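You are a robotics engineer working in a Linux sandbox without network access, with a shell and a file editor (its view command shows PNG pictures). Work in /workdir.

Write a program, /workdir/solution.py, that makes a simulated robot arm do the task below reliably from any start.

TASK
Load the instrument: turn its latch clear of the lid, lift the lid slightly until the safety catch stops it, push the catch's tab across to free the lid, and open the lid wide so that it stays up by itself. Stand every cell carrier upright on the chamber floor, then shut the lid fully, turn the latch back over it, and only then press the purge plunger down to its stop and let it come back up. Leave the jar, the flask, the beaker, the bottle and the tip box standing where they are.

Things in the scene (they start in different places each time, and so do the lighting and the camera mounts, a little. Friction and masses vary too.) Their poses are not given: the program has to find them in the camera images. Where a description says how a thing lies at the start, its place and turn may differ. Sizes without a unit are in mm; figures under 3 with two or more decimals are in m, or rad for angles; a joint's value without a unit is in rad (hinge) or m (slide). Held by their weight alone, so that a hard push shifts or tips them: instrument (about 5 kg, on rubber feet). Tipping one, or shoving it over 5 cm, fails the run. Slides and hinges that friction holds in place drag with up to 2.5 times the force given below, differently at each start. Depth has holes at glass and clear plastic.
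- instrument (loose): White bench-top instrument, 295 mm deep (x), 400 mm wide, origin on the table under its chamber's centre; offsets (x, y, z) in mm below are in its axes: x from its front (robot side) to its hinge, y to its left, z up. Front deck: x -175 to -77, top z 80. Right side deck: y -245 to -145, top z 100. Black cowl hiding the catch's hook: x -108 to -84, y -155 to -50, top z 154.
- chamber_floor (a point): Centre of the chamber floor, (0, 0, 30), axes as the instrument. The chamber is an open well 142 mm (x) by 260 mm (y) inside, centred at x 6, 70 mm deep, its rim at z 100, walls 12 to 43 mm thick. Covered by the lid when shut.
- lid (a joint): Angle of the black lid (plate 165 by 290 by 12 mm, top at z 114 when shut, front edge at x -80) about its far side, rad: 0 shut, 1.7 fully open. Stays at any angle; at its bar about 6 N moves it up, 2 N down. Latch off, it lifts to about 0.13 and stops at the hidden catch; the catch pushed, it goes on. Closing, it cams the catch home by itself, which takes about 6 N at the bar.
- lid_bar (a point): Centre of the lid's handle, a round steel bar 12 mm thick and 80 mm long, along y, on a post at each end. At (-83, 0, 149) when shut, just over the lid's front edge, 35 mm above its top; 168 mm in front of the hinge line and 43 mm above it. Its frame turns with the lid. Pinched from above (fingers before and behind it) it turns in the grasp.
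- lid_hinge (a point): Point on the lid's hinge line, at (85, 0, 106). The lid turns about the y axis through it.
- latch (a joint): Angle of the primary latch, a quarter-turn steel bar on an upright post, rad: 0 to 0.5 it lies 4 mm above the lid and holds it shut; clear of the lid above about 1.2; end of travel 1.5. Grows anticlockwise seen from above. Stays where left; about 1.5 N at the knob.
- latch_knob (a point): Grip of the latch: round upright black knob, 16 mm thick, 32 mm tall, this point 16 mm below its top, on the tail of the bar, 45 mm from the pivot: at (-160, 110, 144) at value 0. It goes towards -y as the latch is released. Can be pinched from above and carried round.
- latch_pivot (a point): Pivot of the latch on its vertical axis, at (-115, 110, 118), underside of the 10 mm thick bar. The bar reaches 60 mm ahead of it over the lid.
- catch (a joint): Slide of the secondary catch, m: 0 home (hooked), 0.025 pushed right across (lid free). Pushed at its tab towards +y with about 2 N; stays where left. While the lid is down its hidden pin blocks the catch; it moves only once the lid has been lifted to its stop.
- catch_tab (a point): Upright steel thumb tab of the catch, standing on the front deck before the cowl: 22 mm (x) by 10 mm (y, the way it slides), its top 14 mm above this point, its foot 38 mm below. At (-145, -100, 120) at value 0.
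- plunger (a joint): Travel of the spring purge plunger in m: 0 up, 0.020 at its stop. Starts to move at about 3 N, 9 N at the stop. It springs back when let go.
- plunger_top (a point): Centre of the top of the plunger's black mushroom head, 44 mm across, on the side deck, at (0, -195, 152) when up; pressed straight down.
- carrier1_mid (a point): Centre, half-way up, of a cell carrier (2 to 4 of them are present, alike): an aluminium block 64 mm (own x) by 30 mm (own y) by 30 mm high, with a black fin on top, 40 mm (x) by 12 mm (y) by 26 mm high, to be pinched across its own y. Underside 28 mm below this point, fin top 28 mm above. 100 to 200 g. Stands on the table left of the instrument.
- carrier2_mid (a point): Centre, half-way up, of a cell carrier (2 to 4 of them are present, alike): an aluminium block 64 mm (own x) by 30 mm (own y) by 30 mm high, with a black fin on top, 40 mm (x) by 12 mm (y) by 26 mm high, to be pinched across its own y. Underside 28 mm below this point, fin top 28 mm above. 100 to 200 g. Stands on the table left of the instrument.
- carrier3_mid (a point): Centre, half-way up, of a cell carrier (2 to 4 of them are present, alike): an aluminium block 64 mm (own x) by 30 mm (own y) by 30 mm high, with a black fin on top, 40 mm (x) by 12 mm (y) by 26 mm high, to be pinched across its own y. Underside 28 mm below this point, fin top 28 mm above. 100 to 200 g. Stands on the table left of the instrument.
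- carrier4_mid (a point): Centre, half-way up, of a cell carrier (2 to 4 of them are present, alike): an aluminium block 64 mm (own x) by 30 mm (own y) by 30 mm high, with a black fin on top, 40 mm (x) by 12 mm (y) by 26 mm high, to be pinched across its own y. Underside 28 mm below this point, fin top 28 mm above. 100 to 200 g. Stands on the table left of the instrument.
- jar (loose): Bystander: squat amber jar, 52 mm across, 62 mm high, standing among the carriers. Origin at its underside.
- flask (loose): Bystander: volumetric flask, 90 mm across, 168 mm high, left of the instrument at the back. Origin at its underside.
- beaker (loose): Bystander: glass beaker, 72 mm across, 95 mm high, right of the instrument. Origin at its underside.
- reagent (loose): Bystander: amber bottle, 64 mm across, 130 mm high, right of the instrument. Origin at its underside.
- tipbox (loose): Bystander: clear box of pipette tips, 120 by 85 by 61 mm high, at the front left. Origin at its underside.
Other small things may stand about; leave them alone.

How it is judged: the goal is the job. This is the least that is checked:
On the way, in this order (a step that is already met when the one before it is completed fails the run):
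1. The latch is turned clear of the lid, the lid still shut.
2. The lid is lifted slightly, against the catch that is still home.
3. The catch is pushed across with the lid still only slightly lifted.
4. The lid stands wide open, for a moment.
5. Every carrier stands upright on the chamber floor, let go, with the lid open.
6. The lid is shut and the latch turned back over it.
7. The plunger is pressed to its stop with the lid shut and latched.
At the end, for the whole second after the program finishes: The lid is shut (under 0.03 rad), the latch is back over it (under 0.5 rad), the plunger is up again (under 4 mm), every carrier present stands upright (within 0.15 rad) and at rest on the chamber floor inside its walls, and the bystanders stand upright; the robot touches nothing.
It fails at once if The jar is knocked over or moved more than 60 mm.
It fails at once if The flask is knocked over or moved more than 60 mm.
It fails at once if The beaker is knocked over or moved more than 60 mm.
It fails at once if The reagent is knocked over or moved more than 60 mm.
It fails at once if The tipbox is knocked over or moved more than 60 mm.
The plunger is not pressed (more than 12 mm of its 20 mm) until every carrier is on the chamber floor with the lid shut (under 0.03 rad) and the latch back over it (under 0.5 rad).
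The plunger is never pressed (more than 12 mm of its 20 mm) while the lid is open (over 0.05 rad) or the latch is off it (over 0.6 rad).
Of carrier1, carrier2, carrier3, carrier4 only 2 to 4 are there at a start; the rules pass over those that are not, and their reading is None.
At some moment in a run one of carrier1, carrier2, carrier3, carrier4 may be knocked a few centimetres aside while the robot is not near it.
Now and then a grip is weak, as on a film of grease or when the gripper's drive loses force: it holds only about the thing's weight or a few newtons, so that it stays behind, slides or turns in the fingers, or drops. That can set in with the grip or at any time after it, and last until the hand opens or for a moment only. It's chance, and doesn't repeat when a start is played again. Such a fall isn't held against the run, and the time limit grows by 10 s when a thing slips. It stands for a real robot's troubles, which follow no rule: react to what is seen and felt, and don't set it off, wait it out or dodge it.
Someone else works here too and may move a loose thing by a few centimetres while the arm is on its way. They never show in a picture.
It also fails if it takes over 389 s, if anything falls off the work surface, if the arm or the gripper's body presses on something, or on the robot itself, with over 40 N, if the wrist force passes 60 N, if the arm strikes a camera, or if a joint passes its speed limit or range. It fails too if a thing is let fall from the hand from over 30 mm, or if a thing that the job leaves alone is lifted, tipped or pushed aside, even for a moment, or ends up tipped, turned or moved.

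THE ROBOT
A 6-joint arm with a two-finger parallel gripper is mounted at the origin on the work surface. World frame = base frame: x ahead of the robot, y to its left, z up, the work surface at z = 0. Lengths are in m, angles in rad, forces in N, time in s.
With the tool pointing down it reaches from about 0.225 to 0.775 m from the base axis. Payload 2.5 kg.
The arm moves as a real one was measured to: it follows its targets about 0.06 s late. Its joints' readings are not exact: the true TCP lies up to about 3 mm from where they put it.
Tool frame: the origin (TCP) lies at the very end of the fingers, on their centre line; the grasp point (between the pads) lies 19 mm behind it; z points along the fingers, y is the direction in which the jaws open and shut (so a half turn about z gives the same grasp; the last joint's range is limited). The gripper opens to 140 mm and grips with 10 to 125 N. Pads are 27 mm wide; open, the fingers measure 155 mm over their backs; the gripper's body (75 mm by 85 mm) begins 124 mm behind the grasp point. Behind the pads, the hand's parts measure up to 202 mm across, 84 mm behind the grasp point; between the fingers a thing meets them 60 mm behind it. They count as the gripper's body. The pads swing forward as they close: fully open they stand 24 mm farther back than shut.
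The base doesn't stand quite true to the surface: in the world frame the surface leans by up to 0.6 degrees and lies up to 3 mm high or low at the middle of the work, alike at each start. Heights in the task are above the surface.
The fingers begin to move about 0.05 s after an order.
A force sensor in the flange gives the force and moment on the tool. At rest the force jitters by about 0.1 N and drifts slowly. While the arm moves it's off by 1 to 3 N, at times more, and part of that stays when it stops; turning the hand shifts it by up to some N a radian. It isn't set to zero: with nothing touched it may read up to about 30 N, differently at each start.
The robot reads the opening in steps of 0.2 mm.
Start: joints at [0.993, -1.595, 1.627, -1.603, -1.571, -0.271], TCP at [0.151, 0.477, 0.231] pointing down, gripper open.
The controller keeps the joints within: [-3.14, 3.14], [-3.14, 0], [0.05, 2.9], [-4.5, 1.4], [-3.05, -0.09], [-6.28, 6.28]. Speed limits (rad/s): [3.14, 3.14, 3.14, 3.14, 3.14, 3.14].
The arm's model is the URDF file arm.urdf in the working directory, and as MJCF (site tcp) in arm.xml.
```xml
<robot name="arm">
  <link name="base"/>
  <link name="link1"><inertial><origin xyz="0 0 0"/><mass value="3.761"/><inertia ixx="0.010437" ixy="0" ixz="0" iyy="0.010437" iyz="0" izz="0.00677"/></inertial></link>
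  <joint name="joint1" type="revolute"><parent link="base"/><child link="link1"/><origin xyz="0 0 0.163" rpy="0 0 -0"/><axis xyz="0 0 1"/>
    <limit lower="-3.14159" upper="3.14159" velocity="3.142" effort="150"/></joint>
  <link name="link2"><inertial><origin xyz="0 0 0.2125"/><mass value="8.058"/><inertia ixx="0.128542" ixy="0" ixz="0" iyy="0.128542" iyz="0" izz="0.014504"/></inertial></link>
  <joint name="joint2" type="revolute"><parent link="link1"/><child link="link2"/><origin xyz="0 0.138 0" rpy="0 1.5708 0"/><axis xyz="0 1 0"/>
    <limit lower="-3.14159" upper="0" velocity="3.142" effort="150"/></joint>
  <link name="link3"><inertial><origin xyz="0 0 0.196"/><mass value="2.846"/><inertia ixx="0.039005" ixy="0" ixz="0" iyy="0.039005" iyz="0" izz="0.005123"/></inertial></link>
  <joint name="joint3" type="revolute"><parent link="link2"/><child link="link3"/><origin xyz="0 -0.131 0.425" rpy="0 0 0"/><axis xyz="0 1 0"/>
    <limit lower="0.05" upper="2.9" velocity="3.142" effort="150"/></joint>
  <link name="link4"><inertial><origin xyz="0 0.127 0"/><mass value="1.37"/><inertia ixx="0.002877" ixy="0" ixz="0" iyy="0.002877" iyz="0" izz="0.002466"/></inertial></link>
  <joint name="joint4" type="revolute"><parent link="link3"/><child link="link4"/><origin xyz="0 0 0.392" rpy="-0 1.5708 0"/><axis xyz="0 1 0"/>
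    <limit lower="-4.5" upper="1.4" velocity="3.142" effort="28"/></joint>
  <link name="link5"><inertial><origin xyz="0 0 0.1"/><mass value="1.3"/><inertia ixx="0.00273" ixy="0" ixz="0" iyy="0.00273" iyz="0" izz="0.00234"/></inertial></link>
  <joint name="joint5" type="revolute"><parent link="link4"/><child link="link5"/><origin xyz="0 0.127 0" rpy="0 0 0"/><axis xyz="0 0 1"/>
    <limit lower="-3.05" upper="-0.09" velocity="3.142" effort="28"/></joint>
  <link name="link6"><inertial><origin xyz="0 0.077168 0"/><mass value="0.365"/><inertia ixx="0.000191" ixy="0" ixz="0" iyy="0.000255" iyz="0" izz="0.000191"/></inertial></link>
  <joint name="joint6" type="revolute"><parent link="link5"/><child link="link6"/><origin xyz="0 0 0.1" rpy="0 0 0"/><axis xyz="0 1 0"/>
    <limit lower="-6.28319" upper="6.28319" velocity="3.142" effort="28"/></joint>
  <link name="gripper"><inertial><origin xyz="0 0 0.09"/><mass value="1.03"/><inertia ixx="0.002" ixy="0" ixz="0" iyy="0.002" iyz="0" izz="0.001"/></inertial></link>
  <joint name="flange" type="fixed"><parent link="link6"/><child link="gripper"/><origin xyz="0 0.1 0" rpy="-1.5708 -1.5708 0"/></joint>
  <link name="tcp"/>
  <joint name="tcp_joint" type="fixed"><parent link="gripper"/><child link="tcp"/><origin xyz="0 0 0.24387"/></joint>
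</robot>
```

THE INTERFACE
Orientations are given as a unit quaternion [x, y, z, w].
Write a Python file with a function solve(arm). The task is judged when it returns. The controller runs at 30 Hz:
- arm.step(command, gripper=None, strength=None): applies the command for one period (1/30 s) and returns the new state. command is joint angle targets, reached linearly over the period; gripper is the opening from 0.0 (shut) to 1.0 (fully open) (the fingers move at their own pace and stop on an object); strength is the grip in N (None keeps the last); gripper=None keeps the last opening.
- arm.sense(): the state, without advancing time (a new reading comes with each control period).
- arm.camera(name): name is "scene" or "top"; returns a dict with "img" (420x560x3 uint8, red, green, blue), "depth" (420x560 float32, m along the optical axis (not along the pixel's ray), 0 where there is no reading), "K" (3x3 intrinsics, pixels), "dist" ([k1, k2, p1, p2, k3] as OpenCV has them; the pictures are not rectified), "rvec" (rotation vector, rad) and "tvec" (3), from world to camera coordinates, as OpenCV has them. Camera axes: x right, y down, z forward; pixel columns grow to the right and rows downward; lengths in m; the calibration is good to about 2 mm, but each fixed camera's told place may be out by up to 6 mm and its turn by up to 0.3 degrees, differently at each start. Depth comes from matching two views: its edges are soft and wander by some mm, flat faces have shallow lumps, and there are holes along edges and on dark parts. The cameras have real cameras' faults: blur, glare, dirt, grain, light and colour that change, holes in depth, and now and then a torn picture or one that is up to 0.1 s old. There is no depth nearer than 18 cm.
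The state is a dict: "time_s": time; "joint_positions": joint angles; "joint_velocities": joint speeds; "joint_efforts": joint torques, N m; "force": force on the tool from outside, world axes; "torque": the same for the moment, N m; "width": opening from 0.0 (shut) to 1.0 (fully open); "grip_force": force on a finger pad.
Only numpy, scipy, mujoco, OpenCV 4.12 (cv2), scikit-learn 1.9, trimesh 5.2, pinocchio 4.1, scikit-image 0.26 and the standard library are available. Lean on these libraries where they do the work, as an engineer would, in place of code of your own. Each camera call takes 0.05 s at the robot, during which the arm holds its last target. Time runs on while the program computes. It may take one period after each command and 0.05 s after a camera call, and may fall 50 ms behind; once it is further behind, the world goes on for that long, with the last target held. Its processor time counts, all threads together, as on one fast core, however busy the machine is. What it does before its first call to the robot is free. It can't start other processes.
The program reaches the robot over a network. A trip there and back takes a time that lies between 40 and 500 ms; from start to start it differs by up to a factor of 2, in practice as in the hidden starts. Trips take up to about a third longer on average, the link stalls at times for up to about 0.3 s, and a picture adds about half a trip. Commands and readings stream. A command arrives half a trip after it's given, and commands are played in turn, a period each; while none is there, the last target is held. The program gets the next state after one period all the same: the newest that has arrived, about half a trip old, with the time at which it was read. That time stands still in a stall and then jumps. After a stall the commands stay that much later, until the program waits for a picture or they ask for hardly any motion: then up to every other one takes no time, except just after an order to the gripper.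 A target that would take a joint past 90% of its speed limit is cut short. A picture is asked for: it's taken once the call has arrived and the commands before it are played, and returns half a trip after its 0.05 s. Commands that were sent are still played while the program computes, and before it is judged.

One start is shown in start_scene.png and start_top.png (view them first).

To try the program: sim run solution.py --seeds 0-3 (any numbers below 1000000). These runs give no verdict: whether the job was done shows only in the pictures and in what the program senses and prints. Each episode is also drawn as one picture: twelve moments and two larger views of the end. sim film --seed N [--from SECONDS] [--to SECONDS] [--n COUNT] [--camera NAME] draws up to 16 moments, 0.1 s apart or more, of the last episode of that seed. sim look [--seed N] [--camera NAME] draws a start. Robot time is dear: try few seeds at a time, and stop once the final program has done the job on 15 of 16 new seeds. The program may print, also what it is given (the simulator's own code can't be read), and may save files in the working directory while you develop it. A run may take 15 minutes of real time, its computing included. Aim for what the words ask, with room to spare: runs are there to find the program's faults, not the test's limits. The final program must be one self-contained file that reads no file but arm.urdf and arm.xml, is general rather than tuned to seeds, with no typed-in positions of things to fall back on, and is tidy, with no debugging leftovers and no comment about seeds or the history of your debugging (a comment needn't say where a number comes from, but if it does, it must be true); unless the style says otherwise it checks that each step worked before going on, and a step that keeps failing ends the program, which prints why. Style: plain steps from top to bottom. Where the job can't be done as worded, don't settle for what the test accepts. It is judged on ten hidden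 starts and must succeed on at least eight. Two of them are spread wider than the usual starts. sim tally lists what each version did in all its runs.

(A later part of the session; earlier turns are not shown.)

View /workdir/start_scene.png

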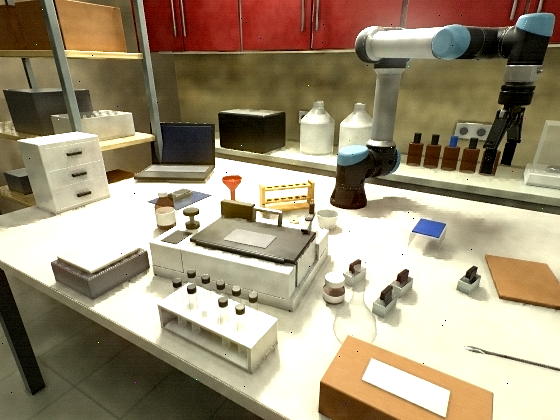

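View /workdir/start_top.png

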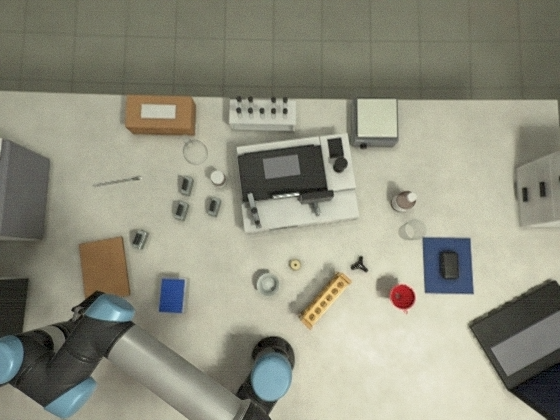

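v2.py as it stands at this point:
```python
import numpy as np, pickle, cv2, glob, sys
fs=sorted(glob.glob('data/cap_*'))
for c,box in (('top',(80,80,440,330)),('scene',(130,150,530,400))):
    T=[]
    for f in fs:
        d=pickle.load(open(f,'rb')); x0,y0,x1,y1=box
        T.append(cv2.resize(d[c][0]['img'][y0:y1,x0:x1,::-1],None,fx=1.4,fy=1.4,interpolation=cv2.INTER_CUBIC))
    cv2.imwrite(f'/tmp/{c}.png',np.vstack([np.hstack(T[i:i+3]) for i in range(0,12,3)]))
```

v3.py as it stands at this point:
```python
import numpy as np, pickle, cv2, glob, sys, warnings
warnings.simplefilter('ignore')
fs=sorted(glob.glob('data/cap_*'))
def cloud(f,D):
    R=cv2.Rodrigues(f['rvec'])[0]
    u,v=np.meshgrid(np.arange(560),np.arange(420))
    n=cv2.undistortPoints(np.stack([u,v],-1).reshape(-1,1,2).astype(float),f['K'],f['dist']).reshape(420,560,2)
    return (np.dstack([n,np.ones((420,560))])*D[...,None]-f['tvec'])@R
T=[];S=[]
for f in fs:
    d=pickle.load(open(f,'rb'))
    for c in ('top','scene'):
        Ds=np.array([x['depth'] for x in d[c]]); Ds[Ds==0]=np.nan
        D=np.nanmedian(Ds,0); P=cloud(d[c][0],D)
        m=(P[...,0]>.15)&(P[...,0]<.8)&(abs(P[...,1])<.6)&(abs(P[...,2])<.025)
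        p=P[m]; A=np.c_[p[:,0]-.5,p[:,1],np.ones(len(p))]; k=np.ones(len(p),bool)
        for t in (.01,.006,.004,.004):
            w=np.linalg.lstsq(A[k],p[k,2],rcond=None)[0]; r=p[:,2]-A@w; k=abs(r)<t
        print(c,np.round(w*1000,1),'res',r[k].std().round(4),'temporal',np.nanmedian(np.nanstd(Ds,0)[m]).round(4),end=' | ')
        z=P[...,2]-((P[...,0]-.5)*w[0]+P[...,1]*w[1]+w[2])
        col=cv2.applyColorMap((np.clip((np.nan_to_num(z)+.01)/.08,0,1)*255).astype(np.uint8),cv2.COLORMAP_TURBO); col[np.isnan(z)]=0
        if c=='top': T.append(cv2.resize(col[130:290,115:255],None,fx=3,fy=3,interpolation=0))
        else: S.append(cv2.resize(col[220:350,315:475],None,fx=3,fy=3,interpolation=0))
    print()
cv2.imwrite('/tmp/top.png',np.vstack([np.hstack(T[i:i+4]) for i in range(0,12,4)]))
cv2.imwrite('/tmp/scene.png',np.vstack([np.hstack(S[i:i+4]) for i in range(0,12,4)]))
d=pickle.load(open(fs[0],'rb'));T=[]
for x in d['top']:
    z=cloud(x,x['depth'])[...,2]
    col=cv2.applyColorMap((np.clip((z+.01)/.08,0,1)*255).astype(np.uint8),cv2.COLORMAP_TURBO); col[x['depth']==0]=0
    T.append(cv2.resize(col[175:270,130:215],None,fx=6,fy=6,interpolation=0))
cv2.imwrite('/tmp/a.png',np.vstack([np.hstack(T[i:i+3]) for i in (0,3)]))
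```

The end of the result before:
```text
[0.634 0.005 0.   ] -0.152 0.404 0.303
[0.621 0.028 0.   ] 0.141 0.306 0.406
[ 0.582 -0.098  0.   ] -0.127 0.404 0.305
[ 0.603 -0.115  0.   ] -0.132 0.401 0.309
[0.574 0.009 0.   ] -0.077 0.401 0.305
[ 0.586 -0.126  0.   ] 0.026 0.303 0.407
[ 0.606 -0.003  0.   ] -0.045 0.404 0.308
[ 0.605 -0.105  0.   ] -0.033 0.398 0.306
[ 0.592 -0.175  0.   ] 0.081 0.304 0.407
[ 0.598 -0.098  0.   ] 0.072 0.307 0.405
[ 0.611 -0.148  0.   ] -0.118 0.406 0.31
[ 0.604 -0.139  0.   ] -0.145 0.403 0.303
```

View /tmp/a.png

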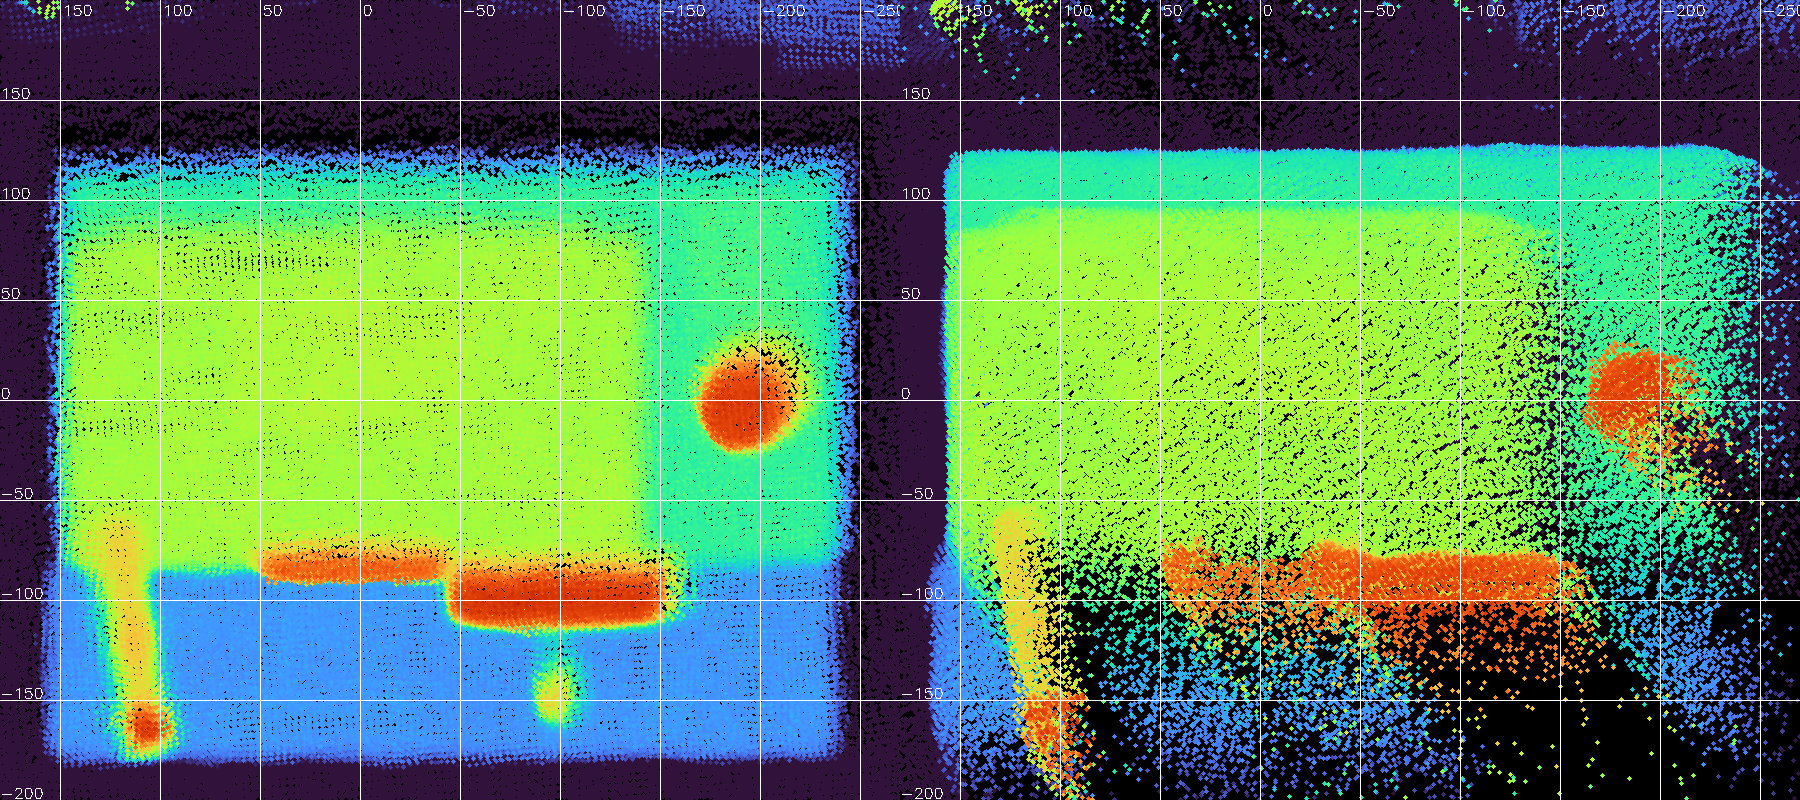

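```bash
cd /workdir; cat > per.py <<'E'
import warnings
import cv2
import numpy as np
from scipy import ndimage
from scipy.optimize import least_squares
from scipy.spatial.transform import Rotation

MM = 1e-3
def rot(axis, angle):
    return Rotation.from_euler(axis, angle).as_matrix()
def pose(R=np.eye(3), p=(0, 0, 0)):
    T = np.eye(4); T[:3, :3], T[:3, 3] = R, p
    return T
def planar(x, y, yaw, z=0.0):
    return pose(rot('z', yaw), (x, y, z))
def apply(T, p):
    return np.asarray(p) @ T[:3, :3].T + T[:3, 3]
def boxes(T, *spans):
    return [(T, np.reshape(s, (3, 2)).T * MM) for s in spans]
HINGE=np.array([85,0,106])*MM
PIVOT=np.array([-115,110,0])*MM
def about(point,R): return pose(R, point-R@point)
def body(T):
    return boxes(T, (-175,120,-245,155,0,30), (-175,-77,-245,155,30,80), (-77,120,-245,-130,30,100),
       (-77,120,130,145,30,100),(-77,-65,-130,130,30,100),(77,120,-130,130,30,100),(-108,-84,-155,-50,80,154),
       (-20,20,-215,-175,138,152))
def lid(T,a):
    return boxes(T@about(HINGE,rot('y',a)),(-80,85,-145,145,102,114),(-89,-77,-44,44,143,155))
def latch(T,a):
    return boxes(T@about(PIVOT,rot('z',a)),(-168,-55,101,119,118,128),(-167,-153,103,117,128,160),(-125,-105,100,120,80,118))
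def tab(T,s):
    return boxes(T@planar(0,s,0),(-156,-134,-105,-95,80,134))
def carrier(T):
    return boxes(T,(-32,32,-15,15,-15,15),(-20,20,-6,6,15,41))

class View:
    def __init__(self, shots):
        s=shots[0]
        self.K,self.dist=s['K'],s['dist']
        self.T=np.linalg.inv(pose(cv2.Rodrigues(s['rvec'])[0],s['tvec']))
        h,w=s['depth'].shape
        uv=np.dstack(np.meshgrid(np.arange(w),np.arange(h))).reshape(-1,1,2).astype(float)
        self.rays=np.dstack([cv2.undistortPoints(uv,self.K,self.dist).reshape(h,w,2),np.ones((h,w))])
        self.load(shots)
    def load(self,shots):
        d=np.sort([np.where(s['depth']>0,s['depth'],np.inf) for s in shots],axis=0)
        n=np.isfinite(d).sum(0)[None]
        mid=(np.take_along_axis(d,np.maximum(n-1,0)//2,0)+np.take_along_axis(d,n//2,0))[0]/2
        self.depth=np.where(2*n[0]>=len(shots),mid,np.nan)
    def points(self):
        return apply(self.T,self.rays*self.depth[...,None])
    def window(self,corners,pad=4):
        c=apply(np.linalg.inv(self.T),corners)
        uv=cv2.projectPoints(c,np.zeros(3),np.zeros(3),self.K,self.dist)[0].reshape(-1,2)
        lo=np.maximum(uv.min(0)-pad,0).astype(int); hi=np.maximum(uv.max(0)+pad+1,0).astype(int)
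        return np.s_[lo[1]:hi[1],lo[0]:hi[0]]
    def trace(self,solids,win,fine=1,behind=None):
        rays=self.rays[win].astype(np.float32)
        if fine>1: rays=cv2.resize(rays,None,fx=fine,fy=fine)
        shape=rays.shape[:2]; rays=rays.reshape(-1,3).T
        depth=behind
        if depth is None: depth=(-self.T[2,3]/np.minimum(self.T[2,:3]@rays,-1e-3)).astype(np.float32)
        last=None
        for T,span in solids:
            if T is not last:
                L=(np.linalg.inv(T)@self.T); inv=1/(L[:3,:3].astype(np.float32)@rays+1e-12); last=T
            a,b=((span-L[:3,3]).astype(np.float32)[:,:,None]*inv)
            near=np.minimum(a,b).max(0); far=np.maximum(a,b).min(0)
            depth=np.where(near<far,np.minimum(depth,near),depth)
        return depth,shape
    def misfit(self,solids,win,fine=1,behind=None):
        d,shape=self.trace(solids,win,fine,behind)
        d=cv2.GaussianBlur(d.reshape(shape),None,SIG*fine)
        if fine>1: d=cv2.resize(d,self.depth[win].shape[::-1],interpolation=cv2.INTER_AREA)
        return self.depth[win]-d
SIG=1.0
def corners(solids):
    return np.vstack([apply(T,np.array(np.meshgrid(*s.T)).reshape(3,-1).T) for T,s in solids])
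def fit(f,x0,steps,scale,n=12):
    steps=np.asarray(steps,float)
    def jac(x): return np.array([(f(x+e)-f(x-e))/(2*h) for e,h in zip(np.diag(steps),steps)]).T
    r=least_squares(f,np.array(x0,float),jac,x_scale=steps,loss='cauchy',f_scale=scale,max_nfev=n,ftol=1e-3)
    return r.x,r.cost
def level(view):
    p=view.points()[::2,::2].reshape(-1,3)
    p=p[(abs(p[:,2])<.025)&(np.hypot(p[:,0]-.45,p[:,1])<.45)]
    A=np.c_[p[:,:2],np.ones(len(p))]; k=np.ones(len(p),bool)
    for t in (.01,.006,.004,.004):
        w=np.linalg.lstsq(A[k],p[k,2],rcond=None)[0]; k=abs(p[:,2]-A@w)<t
    return pose(Rotation.from_rotvec([w[1],-w[0],0]).as_matrix(),(0,0,w[2]))
def rough(view):
    P=view.points()
    L,n=ndimage.label(ndimage.binary_opening((P[...,2]>.07)&(P[...,2]<.17)&(np.hypot(P[...,0],P[...,1])<.9),iterations=2))
    best=None
    for i in range(1,n+1):
        (cx,cy),size,ang=cv2.minAreaRect(P[L==i][:,:2].astype(np.float32))
        e=np.abs(np.sort(size)-[.295,.4]).sum()
        if best is None or e<best[0]: best=e,cx,cy,np.radians((ang+45)%90-45)
    return planar(*best[1:])@planar(.0275,.045,0)
E
cat > t1.py <<'E'
from per import *
import per,glob,pickle,time
warnings.simplefilter('ignore')
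fs=sorted(glob.glob('data/cap_*')); ims={'top':[],'scene':[]}
for f in fs:
    d=pickle.load(open(f,'rb')); V={c:View(d[c][:4]) for c in ('top','scene')}; W={}
    for c,v in V.items():
        W[c]=level(v); v.T=np.linalg.inv(W[c])@v.T
    T0=rough(V['top']); s=''
    for c,v in V.items():
        t=time.process_time()
        def model(x):
            T=planar(x[0],x[1],x[2]); return body(T)+lid(T,0)+latch(T,.15)+tab(T,0)
        x0=[*T0[:2,3],np.arctan2(T0[1,0],T0[0,0])]
        win=v.window(corners(model(x0)),6); ok=np.isfinite(v.depth[win])
        x,cost=fit(lambda x:v.misfit(model(x),win)[ok],x0,[.002,.002,.01],.008)
        s+=f'{c} {np.round(x*1000,1)} {cost:.3f} t={time.process_time()-t:.2f} '
        r=v.misfit(model(x),win); col=cv2.applyColorMap((np.clip(np.nan_to_num(r)/.04+.5,0,1)*255).astype(np.uint8),cv2.COLORMAP_JET); col[~ok]=0
        ims[c].append(cv2.resize(col,(440,330),interpolation=0))
        v.T=np.linalg.inv(planar(*x))@v.T; W[c]=W[c]@planar(*x)
    print(s, ((W['top']-W['scene'])[:3,3]*1000).round(1))
    pickle.dump((V,W),open(f.replace('cap_','view_'),'wb'))
cv2.imwrite('/tmp/a.png',np.vstack([np.hstack(ims[c][i:i+4]) for c in ims for i in (0,4)]))
E
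OMP_NUM_THREADS=1 python t1.py
```

View /tmp/a.png

```text
top [ 629.2    9.8 -150.8] 0.104 t=0.10 scene [ 622.9    9.7 -151.6] 0.817 t=0.15  [ 6.3  0.1 -3.6]
top [615.5  31.4 141.1] 0.131 t=0.10 scene [624.   22.4 132.3] 0.772 t=0.15  [-8.5  9.   5.1]
top [ 577.9  -91.6 -125.2] 0.101 t=0.11 scene [ 568.1  -90.4 -122.6] 0.395 t=0.15  [ 9.8 -1.2  8.4]
top [ 598.9 -109.1 -132.8] 0.149 t=0.08 scene [ 601.7 -109.7 -127.1] 0.578 t=0.10  [-2.7  0.7 -7.4]
top [569.9  11.9 -70.8] 0.102 t=0.09 scene [572.9   9.6 -62.6] 0.594 t=0.11  [-2.9  2.3 -1.1]
top [ 581.  -122.9   22.9] 0.099 t=0.08 scene [ 582.5 -118.6   24.6] 0.520 t=0.12  [-1.5 -4.3  4.8]
top [600.3   1.1 -39.4] 0.104 t=0.14 scene [607.2   2.8 -33.4] 0.670 t=0.17  [-6.9 -1.8 -5.8]
top [602.  -99.6 -32. ] 0.132 t=0.09 scene [599.6 -97.1 -33.9] 0.616 t=0.16  [ 2.4 -2.5  1.3]
top [ 586.5 -169.2   82.8] 0.116 t=0.11 scene [ 576.  -168.2   82.3] 0.589 t=0.13  [10.5 -1.  -3.5]
top [593.5 -91.8  85.7] 0.121 t=0.13 scene [600.7 -87.6  83.6] 0.542 t=0.12  [-7.2 -4.2 -3.3]
top [ 606.  -141.4 -109.7] 0.177 t=0.13 scene [ 608.7 -136.2 -109. ] 0.579 t=0.10  [-2.7 -5.2 -5.3]
top [ 599.1 -134.5 -137.6] 0.163 t=0.14 scene [ 606.4 -136.8 -141.1] 0.568 t=0.10  [-7.4  2.3  0.5]
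```

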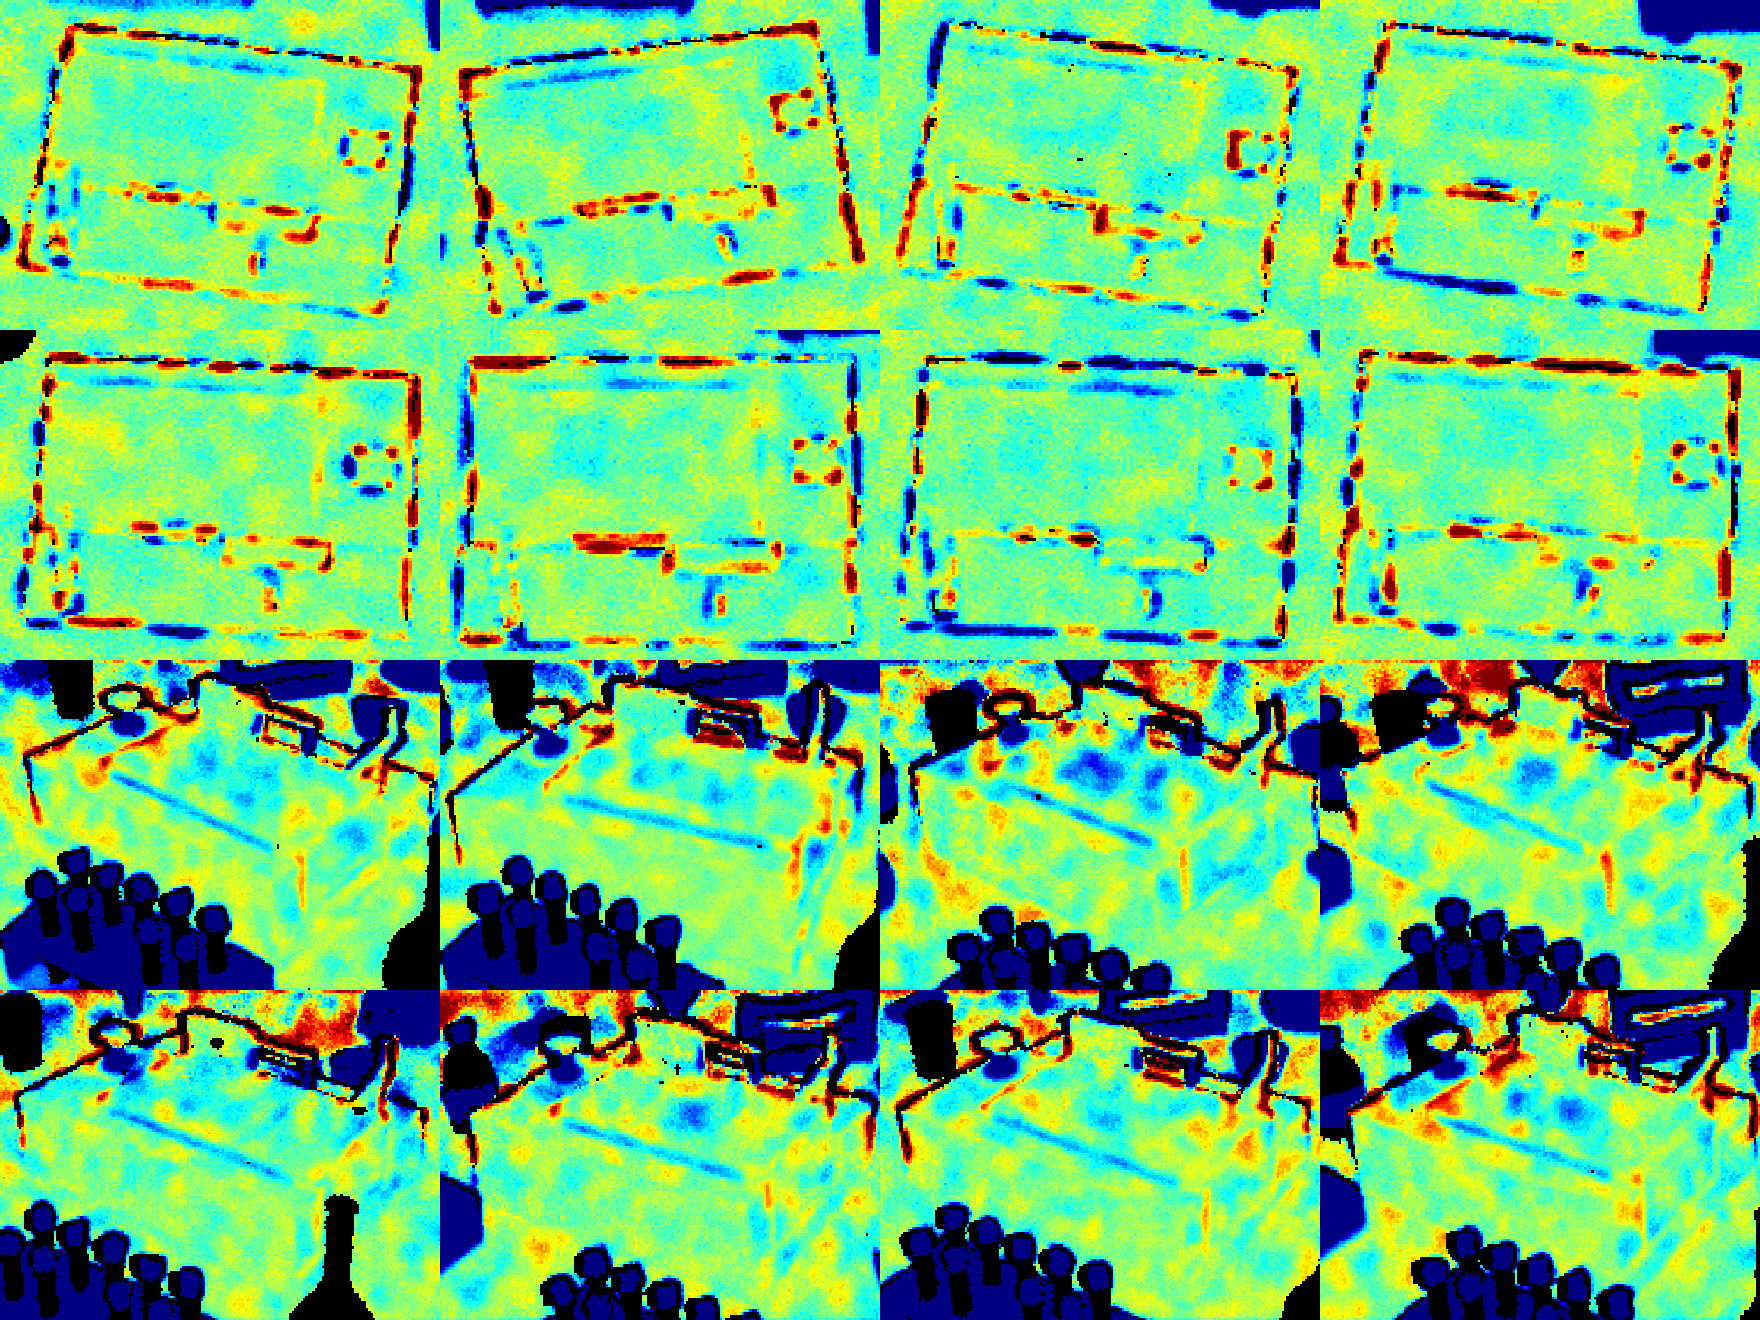

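```bash
cd /workdir; cat > t2.py <<'E'
from per import *
import per,glob,pickle,time
warnings.simplefilter('ignore')
fs=sorted(glob.glob('data/view_*')); ims=[]
for f in fs:
    V,W=pickle.load(open(f,'rb')); d=pickle.load(open(f.replace('view_','cap_'),'rb'))
    P=V['top'].points()
    L,n=ndimage.label((P[...,2]>.02)&(P[...,1]>.165)&(P[...,1]<.7)&(P[...,0]>-.4)&(P[...,0]<.2))
    print(f)
    for i in range(1,n+1):
        p=P[L==i]
        if len(p)<30 or len(p)>400: continue
        c=p.mean(0); w,e=np.linalg.eigh(np.cov(p[:,:2].T)); yaw=np.arctan(e[1,1]/e[0,1])
        s=f'n={len(p)} h={np.percentile(p[:,2],90)*1000:.0f} sd={np.round(np.sqrt(w)*1000)}'; X=[]
        for cams in (['top'],['scene'],['top','scene']):
            t=time.process_time()
            m=lambda x:carrier(planar(*x,z=.015))
            x0=[c[0],c[1],yaw]; fs_=[]
            wins={k:V[k].window(corners(m(x0)),4) for k in cams}; ok={k:np.isfinite(V[k].depth[wins[k]]) for k in cams}
            F=lambda x:np.concatenate([V[k].misfit(m(x),wins[k],2)[ok[k]] for k in cams])
            x,cost=fit(F,x0,[.002,.002,.08],.008); X.append(x)
            if len(cams)==1: s+=f' rms {np.sqrt(np.mean(np.minimum(F(x)**2,.03**2)))*1000:.1f}'
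        print(s,np.round(X[2]*1000),'top-scene',np.round((X[0]-X[1])*1000))
        row=[]
        for k in V:
            v=V[k]; win=v.window(np.array([[*X[2][:2],.025]]),16); im=np.median([a['img'] for a in d[k]],0).astype(np.uint8)[win][...,::-1]
            im=cv2.resize(im,None,fx=5,fy=5,interpolation=cv2.INTER_CUBIC)
            cs=apply(np.linalg.inv(v.T),corners(m(X[2])[1:]))
            uv=cv2.projectPoints(cs,np.zeros(3),np.zeros(3),v.K,v.dist)[0].reshape(-1,2)
            for u in (uv-[win[1].start,win[0].start]+.5)*5: cv2.circle(im,tuple(u.astype(int).tolist()),1,(0,0,255),-1)
            row.append(im[:165,:165])
        ims.append(np.hstack(row))
ims+= [ims[0]*0]*(-len(ims)%5)
cv2.imwrite('/tmp/a.png',np.vstack([np.hstack(ims[i:i+5]) for i in range(0,len(ims),5)]))
E
OMP_NUM_THREADS=1 python t2.py
```

View /tmp/a.png

```text
data/view_1799227284408.pkl
n=66 h=62 sd=[6. 9.] rms 13.9 rms 17.6 [ 214.  179. 3199.] top-scene [   -8.    -7. -1548.]
n=166 h=51 sd=[ 9. 16.] rms 4.2 rms 5.2 [-114.  400. -471.] top-scene [  -2.   -0. -263.]
n=175 h=62 sd=[12. 16.] rms 12.5 rms 15.9 [-137.  206.  864.] top-scene [  17.   12. -297.]
n=135 h=50 sd=[ 7. 16.] rms 3.5 rms 3.3 [-145.  313. -644.] top-scene [  2.   1. -22.]
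n=123 h=49 sd=[ 8. 14.] rms 3.5 rms 4.8 [-282.  240.   56.] top-scene [  1.  -0. -20.]
n=397 h=63 sd=[15. 25.] rms 24.8 rms 21.9 [-393.  311. 1523.] top-scene [  55.   21. -984.]
data/view_1799227284492.pkl
n=135 h=51 sd=[ 9. 16.] rms 2.5 rms 3.4 [ -85.  231. -474.] top-scene [  -1.    0. -136.]
n=133 h=49 sd=[ 8. 15.] rms 2.8 rms 7.2 [ -79.  314. -233.] top-scene [  5.   0. -74.]
n=138 h=62 sd=[11. 13.] rms 12.4 rms 17.7 [-179.  309. 1396.] top-scene [   3.   -2. -231.]
data/view_1799227398602104.pkl
n=128 h=50 sd=[ 8. 16.] rms 2.6 rms 5.7 [-16. 349.  48.] top-scene [ -2.   1. -27.]
n=128 h=51 sd=[ 8. 14.] rms 8.9 rms 6.0 [-102.  471. -415.] top-scene [-1.  1. 62.]
n=183 h=64 sd=[13. 15.] rms 13.2 rms 14.4 [-132.  400. 1536.] top-scene [  7.   8. 914.]
n=107 h=50 sd=[ 8. 15.] rms 2.9 rms 11.1 [-125.  214. -166.] top-scene [-1. -2.  0.]
n=130 h=50 sd=[ 9. 15.] rms 2.6 rms 4.6 [-211.  279. -325.] top-scene [ -2.  -2. -19.]
data/view_1799227401114115.pkl
n=76 h=62 sd=[ 3. 18.] rms 14.1 rms 20.8 [ 218.  286. -638.] top-scene [  -11.    -9. -1337.]
n=129 h=51 sd=[ 9. 16.] rms 5.3 rms 5.6 [-105.  435.  549.] top-scene [ 2. -1. 93.]
n=148 h=64 sd=[12. 14.] rms 11.3 rms 15.3 [-155.  356.  936.] top-scene [   9.    7. -245.]
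n=116 h=50 sd=[ 9. 14.] rms 3.1 rms 16.2 [-239.  313.  362.] top-scene [-3. -2. 56.]
data/view_1799227401657129.pkl
n=95 h=61 sd=[ 2. 15.] rms 16.0 rms 25.6 [  205.   498. -1371.] top-scene [18.  9. 86.]
Traceback (most recent call last):
  File "/workdir/t2.py", line 32, in <module>
    ims.append(np.hstack(row))
               ~~~~~~~~~^^^^^
ValueError: all the input array dimensions except for the concatenation axis must match exactly, but along dimension 0, the array at index 0 has size 165 and the array at index 1 has size 105
```

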